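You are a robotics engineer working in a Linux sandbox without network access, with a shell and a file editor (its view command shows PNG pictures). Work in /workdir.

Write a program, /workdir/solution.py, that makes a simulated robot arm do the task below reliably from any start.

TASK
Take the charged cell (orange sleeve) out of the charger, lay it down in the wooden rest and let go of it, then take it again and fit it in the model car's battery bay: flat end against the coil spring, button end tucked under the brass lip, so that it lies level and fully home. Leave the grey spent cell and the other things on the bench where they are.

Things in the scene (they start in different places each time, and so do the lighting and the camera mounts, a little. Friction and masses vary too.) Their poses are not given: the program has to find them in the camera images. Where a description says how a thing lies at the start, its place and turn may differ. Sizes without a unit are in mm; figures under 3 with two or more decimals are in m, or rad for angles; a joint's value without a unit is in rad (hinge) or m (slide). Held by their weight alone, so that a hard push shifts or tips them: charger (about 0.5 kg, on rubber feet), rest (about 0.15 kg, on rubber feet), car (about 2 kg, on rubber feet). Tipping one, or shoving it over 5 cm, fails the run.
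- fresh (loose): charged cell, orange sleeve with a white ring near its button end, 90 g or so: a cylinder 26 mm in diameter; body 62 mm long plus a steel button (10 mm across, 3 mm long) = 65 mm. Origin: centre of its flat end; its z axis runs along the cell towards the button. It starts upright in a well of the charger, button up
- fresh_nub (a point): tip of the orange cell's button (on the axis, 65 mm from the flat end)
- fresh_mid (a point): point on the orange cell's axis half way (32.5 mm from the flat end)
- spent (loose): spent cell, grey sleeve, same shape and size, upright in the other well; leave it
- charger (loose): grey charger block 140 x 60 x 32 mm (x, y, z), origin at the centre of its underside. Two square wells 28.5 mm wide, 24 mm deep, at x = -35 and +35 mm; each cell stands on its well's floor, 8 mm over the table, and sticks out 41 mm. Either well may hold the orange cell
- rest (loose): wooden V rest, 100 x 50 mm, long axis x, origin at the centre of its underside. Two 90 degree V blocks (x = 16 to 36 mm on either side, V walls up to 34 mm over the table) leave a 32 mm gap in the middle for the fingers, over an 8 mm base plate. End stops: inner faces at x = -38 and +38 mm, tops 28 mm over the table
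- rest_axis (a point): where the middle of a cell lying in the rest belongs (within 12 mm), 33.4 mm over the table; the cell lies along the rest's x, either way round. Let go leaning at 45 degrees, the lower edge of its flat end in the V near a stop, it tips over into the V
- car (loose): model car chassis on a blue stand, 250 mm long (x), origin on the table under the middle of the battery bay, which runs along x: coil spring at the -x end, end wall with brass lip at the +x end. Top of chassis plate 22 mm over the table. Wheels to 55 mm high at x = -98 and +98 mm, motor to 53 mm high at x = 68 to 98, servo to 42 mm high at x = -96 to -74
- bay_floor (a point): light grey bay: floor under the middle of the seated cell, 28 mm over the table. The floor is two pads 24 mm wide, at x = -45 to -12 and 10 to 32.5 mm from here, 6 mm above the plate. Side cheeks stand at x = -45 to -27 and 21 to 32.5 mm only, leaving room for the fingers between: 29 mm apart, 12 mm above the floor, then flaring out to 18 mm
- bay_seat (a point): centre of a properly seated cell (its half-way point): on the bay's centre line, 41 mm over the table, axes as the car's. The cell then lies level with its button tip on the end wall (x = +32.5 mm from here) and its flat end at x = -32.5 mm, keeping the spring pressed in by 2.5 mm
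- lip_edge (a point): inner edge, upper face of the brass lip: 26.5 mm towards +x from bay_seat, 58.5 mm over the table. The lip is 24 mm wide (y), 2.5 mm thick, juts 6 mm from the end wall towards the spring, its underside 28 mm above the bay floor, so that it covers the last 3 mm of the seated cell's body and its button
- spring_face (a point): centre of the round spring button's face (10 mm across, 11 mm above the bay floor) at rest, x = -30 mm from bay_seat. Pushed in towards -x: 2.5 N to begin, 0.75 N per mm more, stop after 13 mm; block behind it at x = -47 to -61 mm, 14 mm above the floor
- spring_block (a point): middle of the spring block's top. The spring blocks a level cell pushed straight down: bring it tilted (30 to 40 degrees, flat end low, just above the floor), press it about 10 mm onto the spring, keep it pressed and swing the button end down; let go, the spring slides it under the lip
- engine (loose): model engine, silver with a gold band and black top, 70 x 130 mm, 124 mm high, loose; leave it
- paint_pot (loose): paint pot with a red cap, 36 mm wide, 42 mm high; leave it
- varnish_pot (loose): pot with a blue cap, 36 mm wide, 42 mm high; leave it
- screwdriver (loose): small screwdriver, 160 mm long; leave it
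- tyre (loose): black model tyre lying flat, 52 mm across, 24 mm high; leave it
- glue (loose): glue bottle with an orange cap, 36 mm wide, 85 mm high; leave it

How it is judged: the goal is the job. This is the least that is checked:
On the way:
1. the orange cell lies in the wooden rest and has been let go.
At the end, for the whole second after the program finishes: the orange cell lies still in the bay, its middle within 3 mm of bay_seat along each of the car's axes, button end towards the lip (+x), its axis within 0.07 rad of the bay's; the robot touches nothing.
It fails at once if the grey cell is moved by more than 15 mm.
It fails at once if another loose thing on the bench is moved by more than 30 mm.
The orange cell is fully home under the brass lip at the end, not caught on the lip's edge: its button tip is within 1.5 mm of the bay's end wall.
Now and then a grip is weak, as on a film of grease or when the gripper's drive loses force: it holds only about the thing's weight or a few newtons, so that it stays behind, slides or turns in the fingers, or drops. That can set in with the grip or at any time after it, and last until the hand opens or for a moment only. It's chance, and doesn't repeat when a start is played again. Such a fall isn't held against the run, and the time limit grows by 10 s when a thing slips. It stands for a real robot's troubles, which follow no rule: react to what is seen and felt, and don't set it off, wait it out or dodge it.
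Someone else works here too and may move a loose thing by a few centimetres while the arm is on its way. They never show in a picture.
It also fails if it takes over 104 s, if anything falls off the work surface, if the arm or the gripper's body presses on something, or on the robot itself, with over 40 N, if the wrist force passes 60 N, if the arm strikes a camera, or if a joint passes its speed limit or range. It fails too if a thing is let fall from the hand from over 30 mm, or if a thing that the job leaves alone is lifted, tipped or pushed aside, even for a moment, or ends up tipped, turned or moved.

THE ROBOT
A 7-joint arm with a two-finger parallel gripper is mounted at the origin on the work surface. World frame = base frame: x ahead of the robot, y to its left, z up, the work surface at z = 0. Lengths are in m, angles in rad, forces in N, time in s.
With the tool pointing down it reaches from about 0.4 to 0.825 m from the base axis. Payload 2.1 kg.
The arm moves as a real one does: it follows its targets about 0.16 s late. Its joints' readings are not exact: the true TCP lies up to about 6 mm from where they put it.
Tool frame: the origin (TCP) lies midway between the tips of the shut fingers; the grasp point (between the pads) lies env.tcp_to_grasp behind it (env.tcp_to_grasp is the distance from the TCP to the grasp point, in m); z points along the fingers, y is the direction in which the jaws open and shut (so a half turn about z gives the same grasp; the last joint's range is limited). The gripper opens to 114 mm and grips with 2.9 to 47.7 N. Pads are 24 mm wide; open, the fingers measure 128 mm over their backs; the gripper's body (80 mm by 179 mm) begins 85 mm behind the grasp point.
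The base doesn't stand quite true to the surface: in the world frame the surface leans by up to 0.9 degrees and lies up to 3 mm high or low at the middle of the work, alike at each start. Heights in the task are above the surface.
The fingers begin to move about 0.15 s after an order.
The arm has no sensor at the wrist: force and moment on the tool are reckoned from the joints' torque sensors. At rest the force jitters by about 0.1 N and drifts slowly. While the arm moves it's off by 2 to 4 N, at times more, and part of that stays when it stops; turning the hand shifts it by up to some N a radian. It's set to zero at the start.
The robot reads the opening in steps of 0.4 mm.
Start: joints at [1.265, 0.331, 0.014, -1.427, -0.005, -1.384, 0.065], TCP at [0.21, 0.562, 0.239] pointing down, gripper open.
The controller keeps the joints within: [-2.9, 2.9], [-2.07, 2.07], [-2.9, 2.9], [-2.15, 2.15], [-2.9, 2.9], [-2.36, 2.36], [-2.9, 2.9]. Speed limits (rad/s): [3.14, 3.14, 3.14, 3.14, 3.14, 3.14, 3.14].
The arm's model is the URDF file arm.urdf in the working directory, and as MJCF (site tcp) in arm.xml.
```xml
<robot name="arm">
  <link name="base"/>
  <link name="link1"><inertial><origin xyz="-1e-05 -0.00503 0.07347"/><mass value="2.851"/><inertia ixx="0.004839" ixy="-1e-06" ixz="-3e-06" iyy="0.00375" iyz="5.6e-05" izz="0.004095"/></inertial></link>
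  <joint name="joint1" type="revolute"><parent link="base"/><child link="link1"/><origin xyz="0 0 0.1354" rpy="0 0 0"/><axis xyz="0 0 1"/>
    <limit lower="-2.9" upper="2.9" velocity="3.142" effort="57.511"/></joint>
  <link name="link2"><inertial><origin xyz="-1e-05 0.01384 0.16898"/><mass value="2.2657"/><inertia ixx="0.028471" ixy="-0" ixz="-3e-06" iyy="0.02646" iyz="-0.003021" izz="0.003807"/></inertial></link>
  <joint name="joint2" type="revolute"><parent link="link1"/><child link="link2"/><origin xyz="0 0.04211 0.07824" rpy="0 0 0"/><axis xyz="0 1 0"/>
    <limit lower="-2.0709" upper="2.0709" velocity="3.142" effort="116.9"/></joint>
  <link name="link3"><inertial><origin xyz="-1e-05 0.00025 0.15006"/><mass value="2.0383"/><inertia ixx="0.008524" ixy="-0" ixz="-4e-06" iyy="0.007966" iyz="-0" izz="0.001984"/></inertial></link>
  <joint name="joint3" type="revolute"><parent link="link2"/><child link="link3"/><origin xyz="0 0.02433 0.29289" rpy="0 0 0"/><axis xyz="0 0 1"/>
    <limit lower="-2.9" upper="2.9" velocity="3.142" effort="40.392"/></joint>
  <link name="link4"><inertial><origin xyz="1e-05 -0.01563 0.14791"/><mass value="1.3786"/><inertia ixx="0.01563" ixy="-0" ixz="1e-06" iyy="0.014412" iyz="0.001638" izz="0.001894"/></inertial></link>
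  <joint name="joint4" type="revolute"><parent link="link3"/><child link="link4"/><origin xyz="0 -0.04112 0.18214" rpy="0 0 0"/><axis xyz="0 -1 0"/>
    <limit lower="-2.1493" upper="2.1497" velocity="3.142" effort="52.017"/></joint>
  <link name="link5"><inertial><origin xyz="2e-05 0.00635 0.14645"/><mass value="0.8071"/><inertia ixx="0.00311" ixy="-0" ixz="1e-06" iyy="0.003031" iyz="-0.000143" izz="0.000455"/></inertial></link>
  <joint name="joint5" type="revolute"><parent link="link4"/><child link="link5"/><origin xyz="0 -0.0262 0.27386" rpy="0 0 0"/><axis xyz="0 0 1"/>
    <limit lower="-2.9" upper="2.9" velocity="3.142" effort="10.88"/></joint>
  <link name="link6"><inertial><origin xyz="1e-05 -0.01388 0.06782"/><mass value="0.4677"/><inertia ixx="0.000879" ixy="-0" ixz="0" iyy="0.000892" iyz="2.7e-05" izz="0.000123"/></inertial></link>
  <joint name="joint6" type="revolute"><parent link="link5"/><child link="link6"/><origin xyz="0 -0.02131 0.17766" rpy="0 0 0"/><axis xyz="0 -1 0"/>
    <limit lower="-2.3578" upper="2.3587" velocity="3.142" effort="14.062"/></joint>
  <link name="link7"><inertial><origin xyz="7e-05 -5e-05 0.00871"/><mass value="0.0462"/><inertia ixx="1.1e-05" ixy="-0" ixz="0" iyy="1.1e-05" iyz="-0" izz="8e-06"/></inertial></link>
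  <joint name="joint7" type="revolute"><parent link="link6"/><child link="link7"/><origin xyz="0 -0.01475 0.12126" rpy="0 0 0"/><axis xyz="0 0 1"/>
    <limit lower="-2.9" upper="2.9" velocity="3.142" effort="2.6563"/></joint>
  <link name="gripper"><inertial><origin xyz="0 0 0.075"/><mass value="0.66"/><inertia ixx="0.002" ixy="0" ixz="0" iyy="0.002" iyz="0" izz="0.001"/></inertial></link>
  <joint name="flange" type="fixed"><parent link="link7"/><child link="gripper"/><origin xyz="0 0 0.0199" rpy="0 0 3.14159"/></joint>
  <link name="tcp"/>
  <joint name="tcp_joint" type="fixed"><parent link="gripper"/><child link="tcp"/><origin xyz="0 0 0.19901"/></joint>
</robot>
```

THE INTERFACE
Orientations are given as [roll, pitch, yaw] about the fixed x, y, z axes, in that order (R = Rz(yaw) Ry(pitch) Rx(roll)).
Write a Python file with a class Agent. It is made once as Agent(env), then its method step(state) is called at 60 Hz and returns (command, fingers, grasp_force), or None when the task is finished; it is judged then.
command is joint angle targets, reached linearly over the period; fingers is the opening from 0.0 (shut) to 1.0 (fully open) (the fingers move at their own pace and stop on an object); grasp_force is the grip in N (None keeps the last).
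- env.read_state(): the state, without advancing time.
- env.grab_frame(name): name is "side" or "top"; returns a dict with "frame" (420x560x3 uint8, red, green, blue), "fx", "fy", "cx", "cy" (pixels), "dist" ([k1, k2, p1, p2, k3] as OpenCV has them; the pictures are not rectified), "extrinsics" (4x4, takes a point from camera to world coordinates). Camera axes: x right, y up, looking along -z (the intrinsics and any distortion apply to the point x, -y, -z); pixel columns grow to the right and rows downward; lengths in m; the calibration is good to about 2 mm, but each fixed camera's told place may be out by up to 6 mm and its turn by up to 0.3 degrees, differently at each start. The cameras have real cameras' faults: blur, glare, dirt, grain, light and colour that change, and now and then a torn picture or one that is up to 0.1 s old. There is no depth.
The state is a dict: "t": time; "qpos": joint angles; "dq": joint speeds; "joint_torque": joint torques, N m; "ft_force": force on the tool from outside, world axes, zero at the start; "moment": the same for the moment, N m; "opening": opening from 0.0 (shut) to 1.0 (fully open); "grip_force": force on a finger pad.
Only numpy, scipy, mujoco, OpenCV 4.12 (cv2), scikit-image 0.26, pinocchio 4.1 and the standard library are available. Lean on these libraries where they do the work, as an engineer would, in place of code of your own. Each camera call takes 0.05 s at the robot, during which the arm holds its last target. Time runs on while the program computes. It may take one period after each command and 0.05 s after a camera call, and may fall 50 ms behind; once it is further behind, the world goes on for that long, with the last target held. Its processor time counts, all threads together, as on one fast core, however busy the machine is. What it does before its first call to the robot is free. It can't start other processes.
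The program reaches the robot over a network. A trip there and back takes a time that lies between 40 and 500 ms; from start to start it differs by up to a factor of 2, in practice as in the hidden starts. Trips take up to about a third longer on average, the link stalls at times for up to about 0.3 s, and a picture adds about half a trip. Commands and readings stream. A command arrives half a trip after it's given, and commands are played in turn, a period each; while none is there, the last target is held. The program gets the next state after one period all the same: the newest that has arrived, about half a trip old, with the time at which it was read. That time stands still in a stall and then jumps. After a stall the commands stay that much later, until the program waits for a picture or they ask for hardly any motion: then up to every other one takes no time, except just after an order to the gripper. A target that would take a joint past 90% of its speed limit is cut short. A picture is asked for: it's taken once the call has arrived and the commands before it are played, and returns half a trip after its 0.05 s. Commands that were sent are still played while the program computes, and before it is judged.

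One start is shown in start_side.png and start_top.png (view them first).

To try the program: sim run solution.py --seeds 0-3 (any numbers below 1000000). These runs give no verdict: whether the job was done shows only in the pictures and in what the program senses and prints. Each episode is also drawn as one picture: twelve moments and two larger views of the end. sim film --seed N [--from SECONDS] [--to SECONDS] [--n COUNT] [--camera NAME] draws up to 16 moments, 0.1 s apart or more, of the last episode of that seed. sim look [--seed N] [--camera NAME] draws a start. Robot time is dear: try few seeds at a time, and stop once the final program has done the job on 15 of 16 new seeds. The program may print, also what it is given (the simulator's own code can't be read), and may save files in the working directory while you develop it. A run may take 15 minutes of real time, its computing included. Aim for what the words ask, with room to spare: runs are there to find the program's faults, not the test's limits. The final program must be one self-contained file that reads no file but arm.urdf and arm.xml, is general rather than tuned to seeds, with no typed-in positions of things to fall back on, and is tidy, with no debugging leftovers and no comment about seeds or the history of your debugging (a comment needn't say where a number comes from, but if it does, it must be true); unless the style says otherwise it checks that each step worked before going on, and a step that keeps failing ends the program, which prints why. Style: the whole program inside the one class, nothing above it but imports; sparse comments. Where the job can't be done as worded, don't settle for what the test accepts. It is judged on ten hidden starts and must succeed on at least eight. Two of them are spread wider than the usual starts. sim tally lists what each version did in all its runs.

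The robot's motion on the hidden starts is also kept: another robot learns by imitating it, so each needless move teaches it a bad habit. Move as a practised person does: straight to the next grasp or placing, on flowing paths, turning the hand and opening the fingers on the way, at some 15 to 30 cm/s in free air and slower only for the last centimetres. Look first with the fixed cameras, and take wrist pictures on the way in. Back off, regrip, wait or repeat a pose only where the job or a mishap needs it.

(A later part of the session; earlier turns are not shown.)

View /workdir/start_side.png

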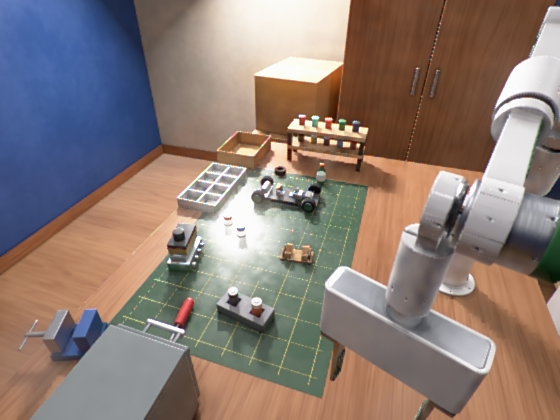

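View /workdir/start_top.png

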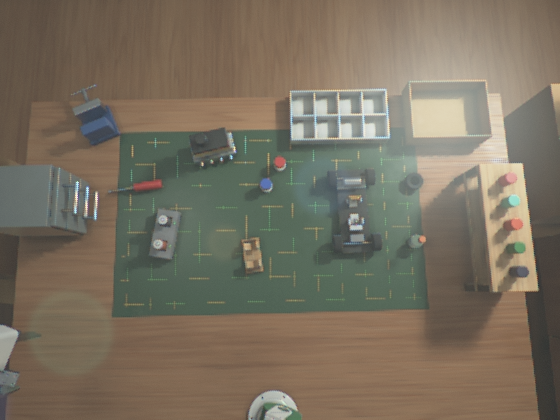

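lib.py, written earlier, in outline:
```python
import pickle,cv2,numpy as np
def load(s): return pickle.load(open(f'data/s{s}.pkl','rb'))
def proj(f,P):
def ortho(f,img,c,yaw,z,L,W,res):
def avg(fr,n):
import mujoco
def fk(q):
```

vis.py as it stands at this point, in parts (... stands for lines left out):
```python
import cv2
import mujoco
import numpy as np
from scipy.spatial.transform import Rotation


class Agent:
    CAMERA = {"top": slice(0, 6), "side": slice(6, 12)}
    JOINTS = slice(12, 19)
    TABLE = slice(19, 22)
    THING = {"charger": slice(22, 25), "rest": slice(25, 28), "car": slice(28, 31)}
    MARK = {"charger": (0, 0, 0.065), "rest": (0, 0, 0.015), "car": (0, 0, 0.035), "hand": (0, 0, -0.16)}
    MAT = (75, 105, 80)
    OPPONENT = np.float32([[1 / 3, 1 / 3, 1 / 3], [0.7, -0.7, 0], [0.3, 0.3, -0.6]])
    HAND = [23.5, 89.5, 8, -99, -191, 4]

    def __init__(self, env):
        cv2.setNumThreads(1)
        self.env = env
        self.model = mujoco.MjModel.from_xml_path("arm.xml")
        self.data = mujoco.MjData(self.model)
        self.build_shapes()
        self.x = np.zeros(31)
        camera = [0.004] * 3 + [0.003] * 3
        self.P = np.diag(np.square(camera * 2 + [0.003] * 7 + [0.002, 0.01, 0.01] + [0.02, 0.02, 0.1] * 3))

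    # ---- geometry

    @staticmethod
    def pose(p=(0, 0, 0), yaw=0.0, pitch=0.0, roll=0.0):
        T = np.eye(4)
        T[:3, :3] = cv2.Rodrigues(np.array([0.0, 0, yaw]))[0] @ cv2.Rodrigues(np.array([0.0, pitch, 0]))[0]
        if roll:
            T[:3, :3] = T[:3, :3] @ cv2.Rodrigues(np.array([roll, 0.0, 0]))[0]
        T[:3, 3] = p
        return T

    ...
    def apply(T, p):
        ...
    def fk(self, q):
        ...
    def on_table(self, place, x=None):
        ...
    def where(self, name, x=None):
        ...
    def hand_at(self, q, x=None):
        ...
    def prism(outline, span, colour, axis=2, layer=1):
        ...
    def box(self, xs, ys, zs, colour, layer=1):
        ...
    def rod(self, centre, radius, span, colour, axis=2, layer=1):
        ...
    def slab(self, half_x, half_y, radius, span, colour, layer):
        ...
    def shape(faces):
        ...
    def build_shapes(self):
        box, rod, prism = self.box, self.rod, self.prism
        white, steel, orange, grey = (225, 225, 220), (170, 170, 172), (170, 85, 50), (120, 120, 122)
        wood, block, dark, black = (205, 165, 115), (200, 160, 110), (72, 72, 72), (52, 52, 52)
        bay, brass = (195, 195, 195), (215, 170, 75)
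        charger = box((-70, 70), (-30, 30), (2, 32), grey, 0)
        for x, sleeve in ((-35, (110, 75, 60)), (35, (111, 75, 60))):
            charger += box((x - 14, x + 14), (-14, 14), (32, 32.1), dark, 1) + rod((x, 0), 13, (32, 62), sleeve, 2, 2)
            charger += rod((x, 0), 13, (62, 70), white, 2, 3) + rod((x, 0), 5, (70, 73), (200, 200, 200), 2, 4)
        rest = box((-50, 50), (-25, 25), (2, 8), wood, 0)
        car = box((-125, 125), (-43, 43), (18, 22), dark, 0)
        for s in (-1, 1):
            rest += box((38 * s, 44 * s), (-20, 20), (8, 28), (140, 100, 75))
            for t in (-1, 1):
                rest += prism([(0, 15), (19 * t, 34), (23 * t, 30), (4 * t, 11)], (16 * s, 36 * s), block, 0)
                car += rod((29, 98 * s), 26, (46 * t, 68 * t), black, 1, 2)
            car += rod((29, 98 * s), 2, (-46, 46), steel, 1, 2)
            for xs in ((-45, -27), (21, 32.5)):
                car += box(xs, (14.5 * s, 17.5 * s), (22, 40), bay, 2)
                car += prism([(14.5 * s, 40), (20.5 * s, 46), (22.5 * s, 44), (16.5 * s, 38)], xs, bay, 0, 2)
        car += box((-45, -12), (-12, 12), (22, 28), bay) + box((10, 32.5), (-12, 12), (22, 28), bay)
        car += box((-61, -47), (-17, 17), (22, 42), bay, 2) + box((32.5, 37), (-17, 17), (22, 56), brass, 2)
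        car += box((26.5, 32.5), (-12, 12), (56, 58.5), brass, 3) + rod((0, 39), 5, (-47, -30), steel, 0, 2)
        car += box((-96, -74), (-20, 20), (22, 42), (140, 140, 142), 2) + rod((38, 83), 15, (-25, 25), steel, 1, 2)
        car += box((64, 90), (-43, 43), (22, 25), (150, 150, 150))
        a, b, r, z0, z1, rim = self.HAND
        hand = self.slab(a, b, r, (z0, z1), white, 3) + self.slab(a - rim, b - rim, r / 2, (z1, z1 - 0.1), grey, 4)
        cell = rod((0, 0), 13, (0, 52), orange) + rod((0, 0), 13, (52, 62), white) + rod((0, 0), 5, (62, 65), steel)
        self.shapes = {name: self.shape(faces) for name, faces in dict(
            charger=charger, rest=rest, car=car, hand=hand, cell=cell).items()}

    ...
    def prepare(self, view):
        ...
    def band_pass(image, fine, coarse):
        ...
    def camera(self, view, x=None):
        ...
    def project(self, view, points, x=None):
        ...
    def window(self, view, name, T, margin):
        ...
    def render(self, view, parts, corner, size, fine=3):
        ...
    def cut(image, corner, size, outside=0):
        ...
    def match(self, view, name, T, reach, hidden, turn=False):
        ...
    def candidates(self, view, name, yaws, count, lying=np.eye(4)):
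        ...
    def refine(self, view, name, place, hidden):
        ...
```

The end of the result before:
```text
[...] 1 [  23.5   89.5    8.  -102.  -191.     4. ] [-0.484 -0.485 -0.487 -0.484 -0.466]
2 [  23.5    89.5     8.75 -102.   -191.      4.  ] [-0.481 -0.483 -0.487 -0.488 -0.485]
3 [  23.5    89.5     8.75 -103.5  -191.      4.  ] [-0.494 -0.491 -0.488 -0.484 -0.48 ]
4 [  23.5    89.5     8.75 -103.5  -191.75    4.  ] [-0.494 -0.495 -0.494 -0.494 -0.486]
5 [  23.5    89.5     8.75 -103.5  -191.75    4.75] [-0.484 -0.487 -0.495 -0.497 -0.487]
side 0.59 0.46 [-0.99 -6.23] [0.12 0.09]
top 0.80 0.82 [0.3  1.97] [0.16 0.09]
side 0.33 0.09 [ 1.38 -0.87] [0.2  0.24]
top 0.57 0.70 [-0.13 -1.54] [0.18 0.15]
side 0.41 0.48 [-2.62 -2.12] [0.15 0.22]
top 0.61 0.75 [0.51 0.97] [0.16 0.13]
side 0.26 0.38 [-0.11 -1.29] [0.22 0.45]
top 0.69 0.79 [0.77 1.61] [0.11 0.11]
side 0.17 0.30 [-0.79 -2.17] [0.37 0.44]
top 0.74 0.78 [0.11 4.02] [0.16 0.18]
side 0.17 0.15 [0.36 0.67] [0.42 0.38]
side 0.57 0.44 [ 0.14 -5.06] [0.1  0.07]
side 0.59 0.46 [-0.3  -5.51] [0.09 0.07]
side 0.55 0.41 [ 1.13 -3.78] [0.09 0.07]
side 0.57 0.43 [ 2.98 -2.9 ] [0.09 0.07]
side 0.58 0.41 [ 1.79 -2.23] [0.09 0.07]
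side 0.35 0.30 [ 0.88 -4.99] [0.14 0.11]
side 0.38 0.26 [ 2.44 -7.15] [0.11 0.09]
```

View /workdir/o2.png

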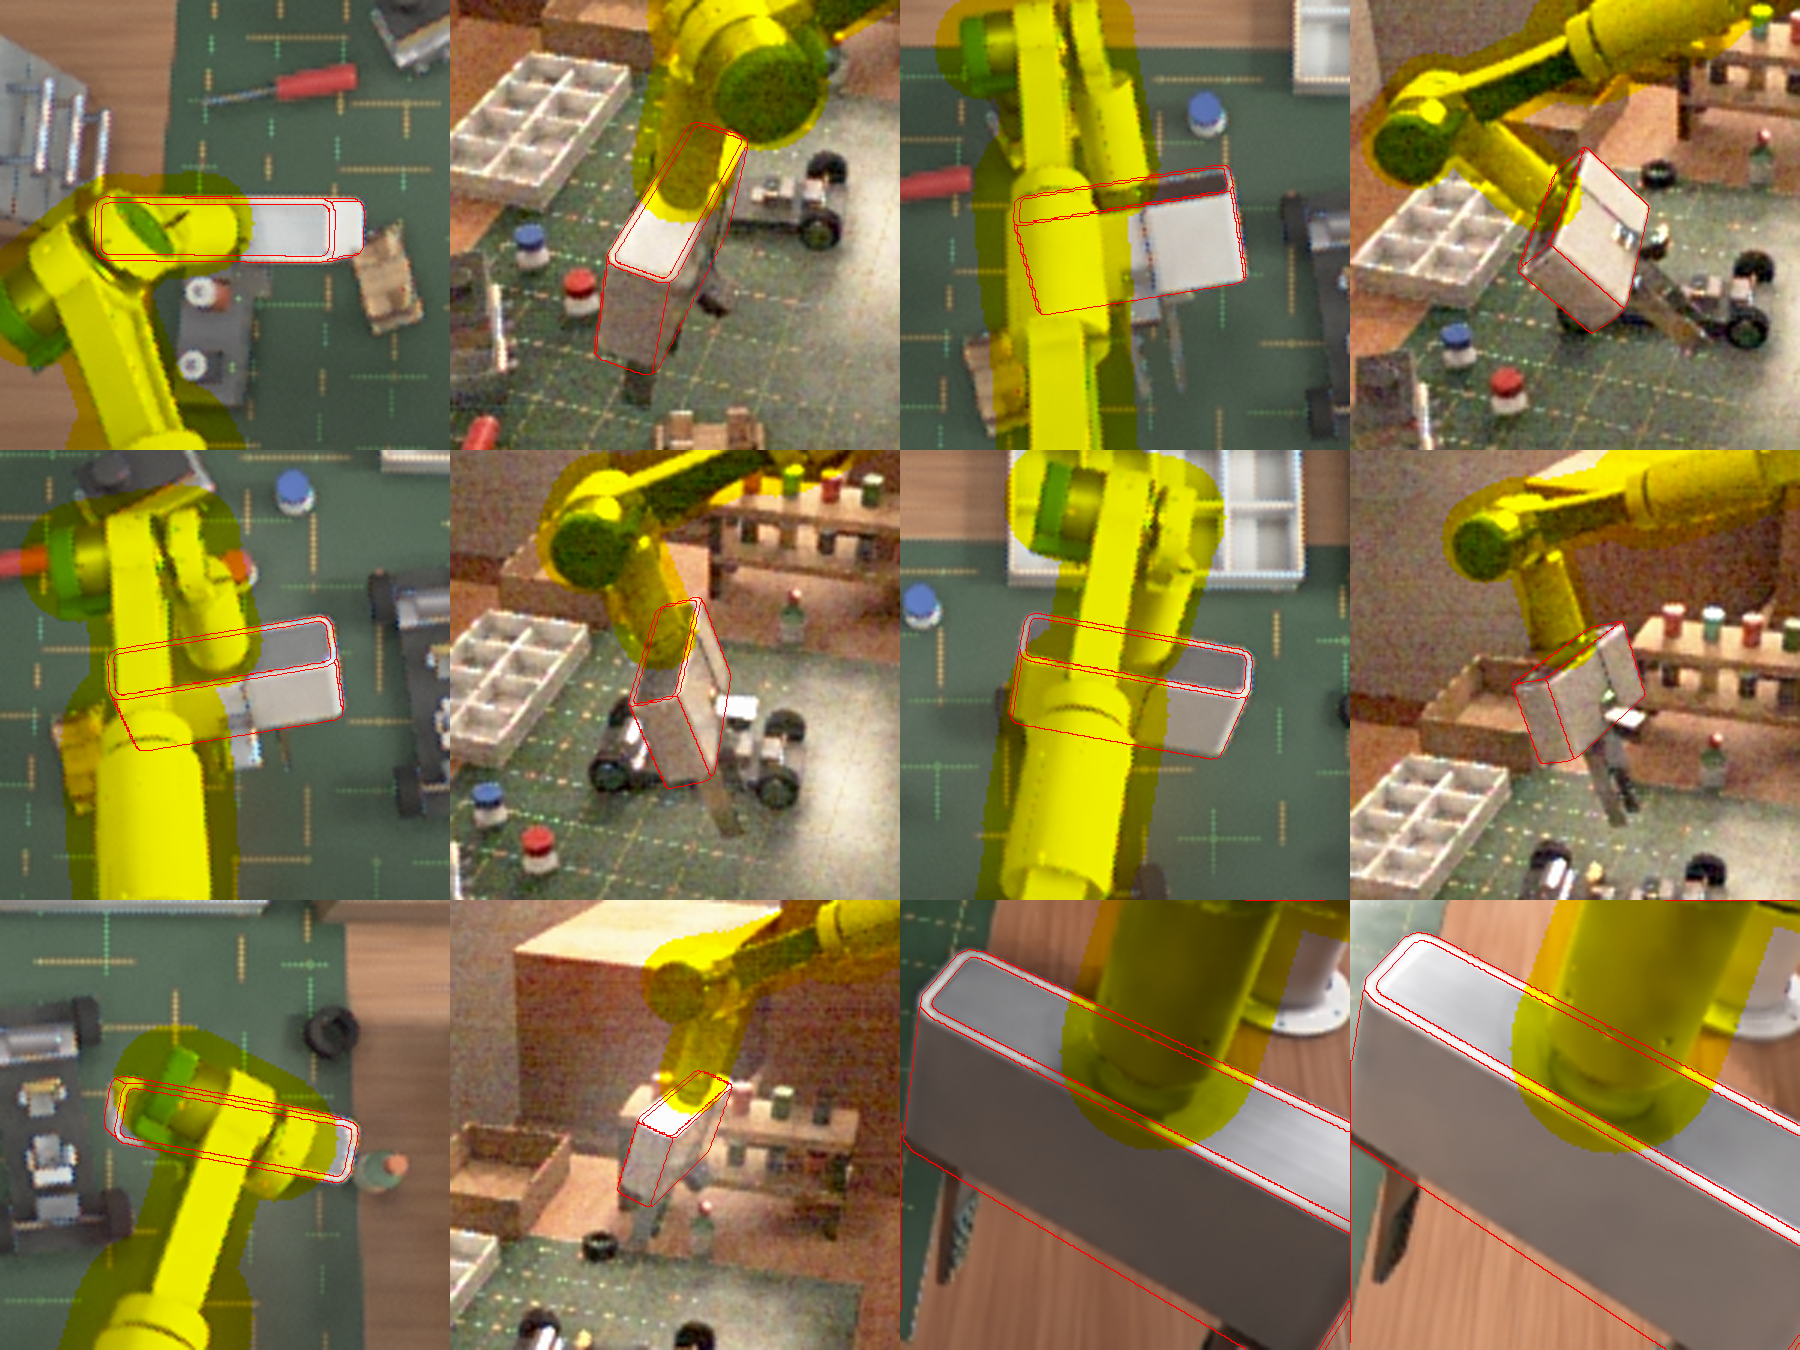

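```bash
cd /workdir; python - <<'E'
s=open('vis.py').read()
s=s.replace("HAND = [23.5, 89.5, 8, -99, -191, 4]","HAND = [23.5, 89.5, 9, -110, -199, 4.5]\n    FLIP = np.diag([1.0, -1, -1, 1])\n    RATE = 60\n    SPAN = 0.114")
s=s.replace("""[0.02, 0.02, 0.1] * 3))
""","""[0.02, 0.02, 0.1] * 3))
        self.state = env.read_state()
        self.q = self.state["qpos"].copy()
        self.gap, self.force, self.grip = self.SPAN, 10.0, None
        self.views, self.first = [], {}
        self.script = self.job()

    def step(self, state):
        self.state = state
        if next(self.script, True):
            return None
        return self.q, self.gap / self.SPAN, self.force
""")
s=s.replace("rod((0, 0), 13, (0, 52), orange) + rod((0, 0), 13, (52, 62), white) + rod((0, 0), 5, (62, 65), steel)","rod((0, 0), 13, (0, 52), orange, 0) + rod((0, 0), 13, (52, 62), white, 0) + rod((0, 0), 5, (62, 65), steel, 0)")
s+='''
    # ---- estimation

    def update(self, predict, seen, noise, gate=16.0):
        """Kalman update of the cameras' and joints' errors, the table's lie and the things' places."""
        now = predict(self.x)
        H = np.array([predict(self.x + d) - now for d in 1e-5 * np.eye(len(self.x))]).T / 1e-5
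        S = H @ self.P @ H.T + noise
        surprise = (seen - now) @ np.linalg.solve(S, seen - now)
        if surprise > gate:
            return False
        K = self.P @ H.T @ np.linalg.inv(S)
        self.x = self.x + K @ (seen - now)
        self.P = self.P - K @ S @ K.T
        return True

    def observe(self, view, name, reach):
        turn = view["name"] == "top" and name != "hand"
        frame = (lambda x: self.hand_at(view["q"], x)) if name == "hand" else (lambda x: self.where(name, x))
        ends = np.array(self.MARK[name]) + [[0, 0, 0], [0.01, 0, 0]]

        def predict(x):
            a, b = self.project(view, self.apply(frame(x), ends), x)
            return np.array([*a, np.angle(complex(*(b - a)) / heading)][:2 + turn])

        heading = complex(*np.diff(self.project(view, self.apply(frame(self.x), ends)), axis=0)[0])
        found = self.match(view, name, frame(self.x), reach, view["arm"], turn)
        if found is None or found["score"] < 0.2:
            return False
        noise = np.diag([0.2, 0.2, 0.012]) ** 2
        noise[:2, :2] += found["spread"]
        return self.update(predict, np.array([*found["pixel"], found["turn"]][:2 + turn]), noise[:2 + turn, :2 + turn])

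    def find(self, name):
        top, side = self.views
        yaws, sure = {"charger": ((-90, 90, 15), 1.0), "rest": ((-90, 90, 15), 1.25), "car": ((-180, 180, 10), 0.9)}[name]
        best = (0, None)
        for guess in self.candidates(top, name, np.radians(np.arange(*yaws)), 8):
            score, place = self.refine(top, name, guess, top["arm"])
            if score + guess[3] > best[0]:
                best = (score + guess[3], place)
            if best[0] > sure:
                break
        if best[0] < 0.85 * sure:
            raise RuntimeError(f"can't find the {name}")
        part = self.THING[name]
        self.x[part] = best[1]
        self.P[part, :] = self.P[:, part] = 0
        self.P[part, part] = np.diag([0.05, 0.05, 0.2]) ** 2
        self.observe(top, name, 1)
        self.observe(side, name, 5)
        self.first[name] = self.views

    def look(self):
        self.views = []
        for name in ("top", "side"):
            view = dict(self.env.grab_frame(name), name=name)
            self.state = self.env.read_state()
            view.update(q=self.state["qpos"], gap=self.state["opening"] * self.SPAN)
            self.views.append(self.prepare(view))

    def calibrate(self, reach):
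        for view in self.views:
            self.observe(view, "hand", reach)

    def fresh_well(self):
        redness = np.zeros(2)
        for view in self.views:
            for i, x in enumerate((-0.035, 0.035)):
                centre = self.apply(self.where("charger"), (x, 0, 0))
                toward = (self.camera(view)[:3, 3] - centre) * [1, 1, 0]
                points = centre + 0.012 * toward / np.linalg.norm(toward) + np.outer(np.linspace(0.036, 0.05, 5), [0, 0, 1])
                at = np.float32(self.project(view, points))[None]
                redness[i] += cv2.remap(view["colour"], at, None, cv2.INTER_LINEAR)[0, :, 1:].sum(1).mean()
        return (-0.035, 0.035)[redness.argmax()]

    # ---- motion

    def ik(self, T, q, rounds):
        q, J = q.copy(), np.zeros((7, 7))
        J[6, 2] = 1
        for _ in range(rounds):
            now = self.hand_at(q)
            mujoco.mj_comPos(self.model, self.data)
            mujoco.mj_jacSite(self.model, self.data, J[:3], J[3:6], 0)
            error = np.r_[T[:3, 3] - now[:3, 3], self.turn_between(now, T), -0.01 * q[2]]
            q += np.clip(np.linalg.solve(J.T @ J + 1e-5 * np.eye(7), J.T @ error), -0.4, 0.4)
            q = np.clip(q, *(self.model.jnt_range.T + [[0.02], [-0.02]]))
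        return q

    @staticmethod
    def turn_between(A, B):
        return Rotation.from_matrix(B[:3, :3] @ A[:3, :3].T).as_rotvec()

    def reachable(self, T):
        q = self.ik(T, np.array([np.arctan2(T[1, 3], T[0, 3]), 0.4, 0, -1.6, 0, -1.2, 0]), 15)
        return (np.linalg.norm(self.hand_at(q) - T) < 1e-3 and q[3] < -0.3
                and np.all(np.abs(q) < self.model.jnt_range[:, 1] - 0.05))

    def here(self):
        return self.hand_at(self.q)

    @staticmethod
    def shifted(T, by):
        T = T.copy()
        T[:3, 3] += by
        return T

    def path(self, legs, blend):
        """Poses, one per period, along (pose, speed) legs with the corners rounded over `blend` seconds."""
        poses, times = [self.here()], [0.0]
        for T, speed in legs:
            length = np.linalg.norm(T[:3, 3] - poses[-1][:3, 3])
            turn = np.linalg.norm(self.turn_between(poses[-1], T))
            times.append(times[-1] + max(length / speed, turn / min(1.2, 0.2 + 8 * speed), 0.02))
            poses.append(T)
        poses, n = np.array(poses), int(blend * self.RATE)
        t = np.clip(np.arange(-n, times[-1] * self.RATE + n + 1) / self.RATE, 0, times[-1])
        track = np.tile(np.eye(4), (len(t), 1, 1))
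        track[:, :3, :3] = Slerp(times, Rotation.from_matrix(poses[:, :3, :3]))(t).as_matrix()
        track[:, :3, 3] = np.array([np.interp(t, times, p) for p in poses[:, :3, 3].T]).T
        window = np.hanning(n + 2)[1:-1]
        track = np.lib.stride_tricks.sliding_window_view(track, n, axis=0) @ (window / window.sum())
        U, _, V = np.linalg.svd(track[:, :3, :3])
        track[:, :3, :3] = U @ V
        return track

    def move(self, *legs, blend=0.4, until=None):
        for T in self.path(legs, blend):
            if until and until():
                return True
            self.q = self.q + np.clip(self.ik(T, self.q, 2) - self.q, -0.04, 0.04)
            yield
        return False

    def wait(self, seconds):
        for _ in range(int(seconds * self.RATE)):
            yield

    def settle(self):
        for _ in range(self.RATE):
            if np.linalg.norm(self.fk(self.q)[:3, 3] - self.fk(self.state["qpos"])[:3, 3]) < 0.0004:
                return
            yield

    def hold(self, along, pitch, depth):
        """The tool in the cell's frame (x from the flat end to the button), its tip `depth` past the axis."""
        return self.pose((along, 0, 0), 0, pitch) @ self.FLIP @ self.pose((0, 0, depth))

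    def close(self):
        self.gap, self.force = 0.0, 6.0
        widths = []
        for _ in range(2 * self.RATE):
            yield
            widths.append(self.state["opening"] * self.SPAN)
            if widths[-1] < 0.0275:
                break
        self.force = 40.0
        yield from self.wait(0.2)

    def job(self):
        self.look()
        for name in self.THING:
            self.find(name)
        well = self.fresh_well()
        up = np.array([0, 0, 1.0])

        def upright(lean):
            foot = self.apply(self.where("charger"), (well, 0, 0.008))
            return self.pose(foot, np.arctan2(foot[1], foot[0]), -np.pi / 2) @ self.hold(0.047, np.pi / 2 - lean, 0.0115)
        lean = next((a for a in np.radians([20, 15, 10, 5]) if self.reachable(upright(a))), 0.0)
        self.gap = 0.06
        yield from self.move((upright(lean) @ self.pose((0, 0, -0.11)), 0.28), (upright(lean) @ self.pose((0, 0, -0.07)), 0.2))
        yield from self.wait(0.3)
        self.look()
        self.calibrate(8)
        yield from self.move((upright(lean) @ self.pose((0, 0, -0.035)), 0.12), (upright(lean), 0.07))
        yield from self.close()
        grip = self.hold(0.047, np.pi / 2 - lean, 0.0115)
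        slope = np.pi / 4 - lean
        laid = lambda: self.where("rest") @ self.pose((-0.0335 - 0.008 * np.sin(slope), 0, 0.015 + 0.013 * np.hypot(1, np.cos(slope))), 0, -slope) @ grip
        start = self.here()
        yield from self.move((self.shifted(start, 0.035 * up), 0.08), (self.shifted(start, 0.085 * up), 0.2),
                             (self.shifted(laid(), 0.085 * up), 0.25), (self.shifted(laid(), 0.04 * up), 0.15))
        yield from self.wait(0.3)
        self.look()
        self.calibrate(3)
        yield from self.move((self.shifted(laid(), 0.005 * up), 0.08))
        yield from self.settle()
        f0 = self.state["ft_force"]
        yield from self.move((self.shifted(laid(), -0.004 * up), 0.004), blend=0.15, until=lambda: (self.state["ft_force"] - f0)[2] > 2.5)
        print("rest touch", (np.linalg.inv(self.where("rest"))[:3, :3] @ (self.hand_at(self.state["qpos"]) - laid())[:3, 3] * 1000).round(1))
        self.gap = 0.056
        yield from self.wait(0.5)
        tilt = np.radians(32)
        pressed = lambda d, a, h: self.where("car") @ self.pose((-0.030 - d, 0, 0.028 + h + 0.013 * np.cos(a)), 0, -a)
        pitch = next((b for b in np.radians([8, 12, 16, 20]) if self.reachable(pressed(0.012, tilt, 0) @ self.hold(0.035, b, 0.008))), np.radians(24))
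        print("lean, pitch", np.degrees([lean, pitch]))
        grip = self.hold(0.0345, pitch, 0.008)
        lying = lambda: self.where("rest") @ self.pose((-0.0335, 0, 0.0334)) @ grip
        yield from self.move((self.shifted(lying(), 0.045 * up), 0.12))
        yield from self.wait(0.3)
        self.look()
        self.calibrate(3)
        yield from self.move((self.shifted(lying(), 0.015 * up), 0.1), (lying(), 0.05))
        yield from self.close()
        start = self.here()
        over = lambda: pressed(-0.02, tilt, 0.05) @ grip
        yield from self.move((self.shifted(start, 0.02 * up), 0.08), (self.shifted(start, 0.075 * up), 0.2),
                             (self.shifted(over(), 0.03 * up), 0.25), (over(), 0.15))
        yield from self.wait(0.3)
        self.look()
        self.calibrate(3)
        yield from self.move((pressed(-0.008, tilt, 0.014) @ grip, 0.08))
        yield from self.settle()
        yield from self.move((pressed(0.0, tilt, 0.008) @ grip, 0.015), (pressed(0.01, tilt, 0.003) @ grip, 0.015))
        yield from self.settle()
        yield from self.move(*[(pressed(0.01, a, 0.003) @ grip, 0.025) for a in np.linspace(tilt, 0, 6)[1:]])
        yield from self.settle()
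        f0 = self.state["ft_force"]
        yield from self.move((pressed(0.01, 0, -0.003) @ grip, 0.003), blend=0.15, until=lambda: (self.state["ft_force"] - f0)[2] > 6)
        yield from self.wait(0.7)
        self.gap = 0.05
        yield from self.wait(0.6)
        yield from self.move((self.shifted(self.here(), 0.07 * up), 0.15))
        yield from self.wait(0.3)
        self.look()
'''
s=s.replace("import Rotation","import Rotation, Slerp")
open('solution.py','w').write(s)
E
cat > tail.py <<'E'


import pickle, time, os
Base = Agent
class Agent(Base):
    def __init__(s, env):
        s.L=[]; s.Fr=[]; s.U=[]; s.tag='log/%d.pkl'%time.time_ns(); s.cpu=[]
        super().__init__(env)
    def look(s,*a,**k):
        r=super().look(*a,**k)
        s.Fr.append(dict(t=s.state['t'],x=s.x.copy(),P=s.P.copy(),qc=s.q.copy(),grip=s.grip,views=[{k:v[k] for k in v if k in('frame','fx','fy','cx','cy','dist','extrinsics','name','q','gap')} for v in s.views]))
        return r
    def observe(s,view,name,reach):
        s.last=None; r=super().observe(view,name,reach); m=s.last
        s.U.append((len(s.Fr)-1,view['name'],name,r,m and {k:m[k] for k in('score','pixel','shift','spread','turn')})); return r
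    def match(s,*a,**k):
        s.last=super().match(*a,**k); return s.last
    def step(s,st):
        t=time.process_time()
        try: r=super().step(st)
        except Exception:
            import traceback; print(traceback.format_exc()); r=None
        t=time.process_time()-t
        if t>.03: s.cpu.append((round(st['t'],1),round(t,2)))
        s.L.append((st,s.q.copy(),s.gap,s.x.copy()))
        if r is None: pickle.dump(dict(L=s.L,Fr=s.Fr,U=s.U,cpu=s.cpu,x=s.x),open(s.tag,'wb'))
        return r
E
cat > go.sh <<'E'
#!/bin/bash
# usage: go.sh seed... ; runs the solution with the logging harness
mkdir -p log; cat solution.py tail.py $EXTRA > dev.py
for s in "$@"; do sim run dev.py --seeds $s | grep -v '^1 run'; f=$(ls log/1????????*.pkl 2>/dev/null | tail -1); [ -n "$f" ] && mv $f log/r$s$SUF.pkl; done
E
chmod +x go.sh
cat > show.py <<'E'
from lib import *
import sys
from solution import Agent
class Env:
    tcp_to_grasp=.0115
    def read_state(s): return dict(qpos=np.zeros(7),t=0,opening=1,ft_force=np.zeros(3))
a=Agent(Env())
if __name__=='__main__':
  D=pickle.load(open(f'log/r{sys.argv[1]}.pkl','rb')); L=D['L']; print(D['cpu'],'\n',(D['x'][:22]*1000).round(1))
  for u in D['U']: print(u[:4],u[4] and (round(float(u[4]['score']),2),u[4]['shift'].round(1)),end='; ')
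  t0,t1=(float(sys.argv[2]),float(sys.argv[3])) if len(sys.argv)>2 else (0,200)
  L=[l for l in L if t0<=l[0]['t']<=t1]; a.x=L[-1][3]; C=np.linalg.inv(a.where('car'))
  P=lambda q: a.apply(C,a.hand_at(q)[:3,3])*1000
  plot([l[0]['t'] for l in L],[('F car',[C[:3,:3]@l[0]['ft_force'] for l in L]),('x',[(P(l[1])[0],P(l[0]['qpos'])[0]) for l in L]),('y',[(P(l[1])[1],P(l[0]['qpos'])[1]) for l in L]),('z',[(P(l[1])[2],P(l[0]['qpos'])[2]) for l in L]),('op',[(l[2]*1000,l[0]['opening']*114,l[0]['grip_force']) for l in L])],'o2.png',H=200)
  rows=[[],[]]
  for F in D['Fr'][1:][-6:]:
    for k,v in enumerate(F['views']):
        u=proj(v,fk(v['q'])[:3,3]-[0,0,.02]); z=4
        rows[k].append(cv2.warpAffine(v['frame'],np.array([[z,0,160-z*u[0]],[0,z,160-z*u[1]]]),(320,320),flags=cv2.INTER_CUBIC)[...,::-1])
  cv2.imwrite('o.png',np.vstack([np.hstack(r) for r in rows]))
E
./go.sh 3; python show.py 3
```

View /workdir/o.png

View /workdir/o2.png

```text
seed 3: stopped at 25.24 s: the force at the wrist passed 60 N (25.24 s, 0.76 s of it while the program computed)
  peaks (forces smoothed over 0.04 s; joint_speed as a share of its limit): {'wrist_N': 60.12, 'joint_speed': 0.35}; upsets: ['rest was moved 25 mm at 3.2 s']
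  printed:
    rest touch [0.1 0.2 0.4]
    lean, pitch [15. 12.]
seed 3 drawn, picture: /workdir/pics/film_18_3.png
Traceback (most recent call last):
  File "/workdir/show.py", line 9, in <module>
    D=pickle.load(open(f'log/r{sys.argv[1]}.pkl','rb')); L=D['L']; print(D['cpu'],'\n',(D['x'][:22]*1000).round(1))
                  ~~~~^^^^^^^^^^^^^^^^^^^^^^^^^^^^^^^^
FileNotFoundError: [Errno 2] No such file or directory: 'log/r3.pkl'
```

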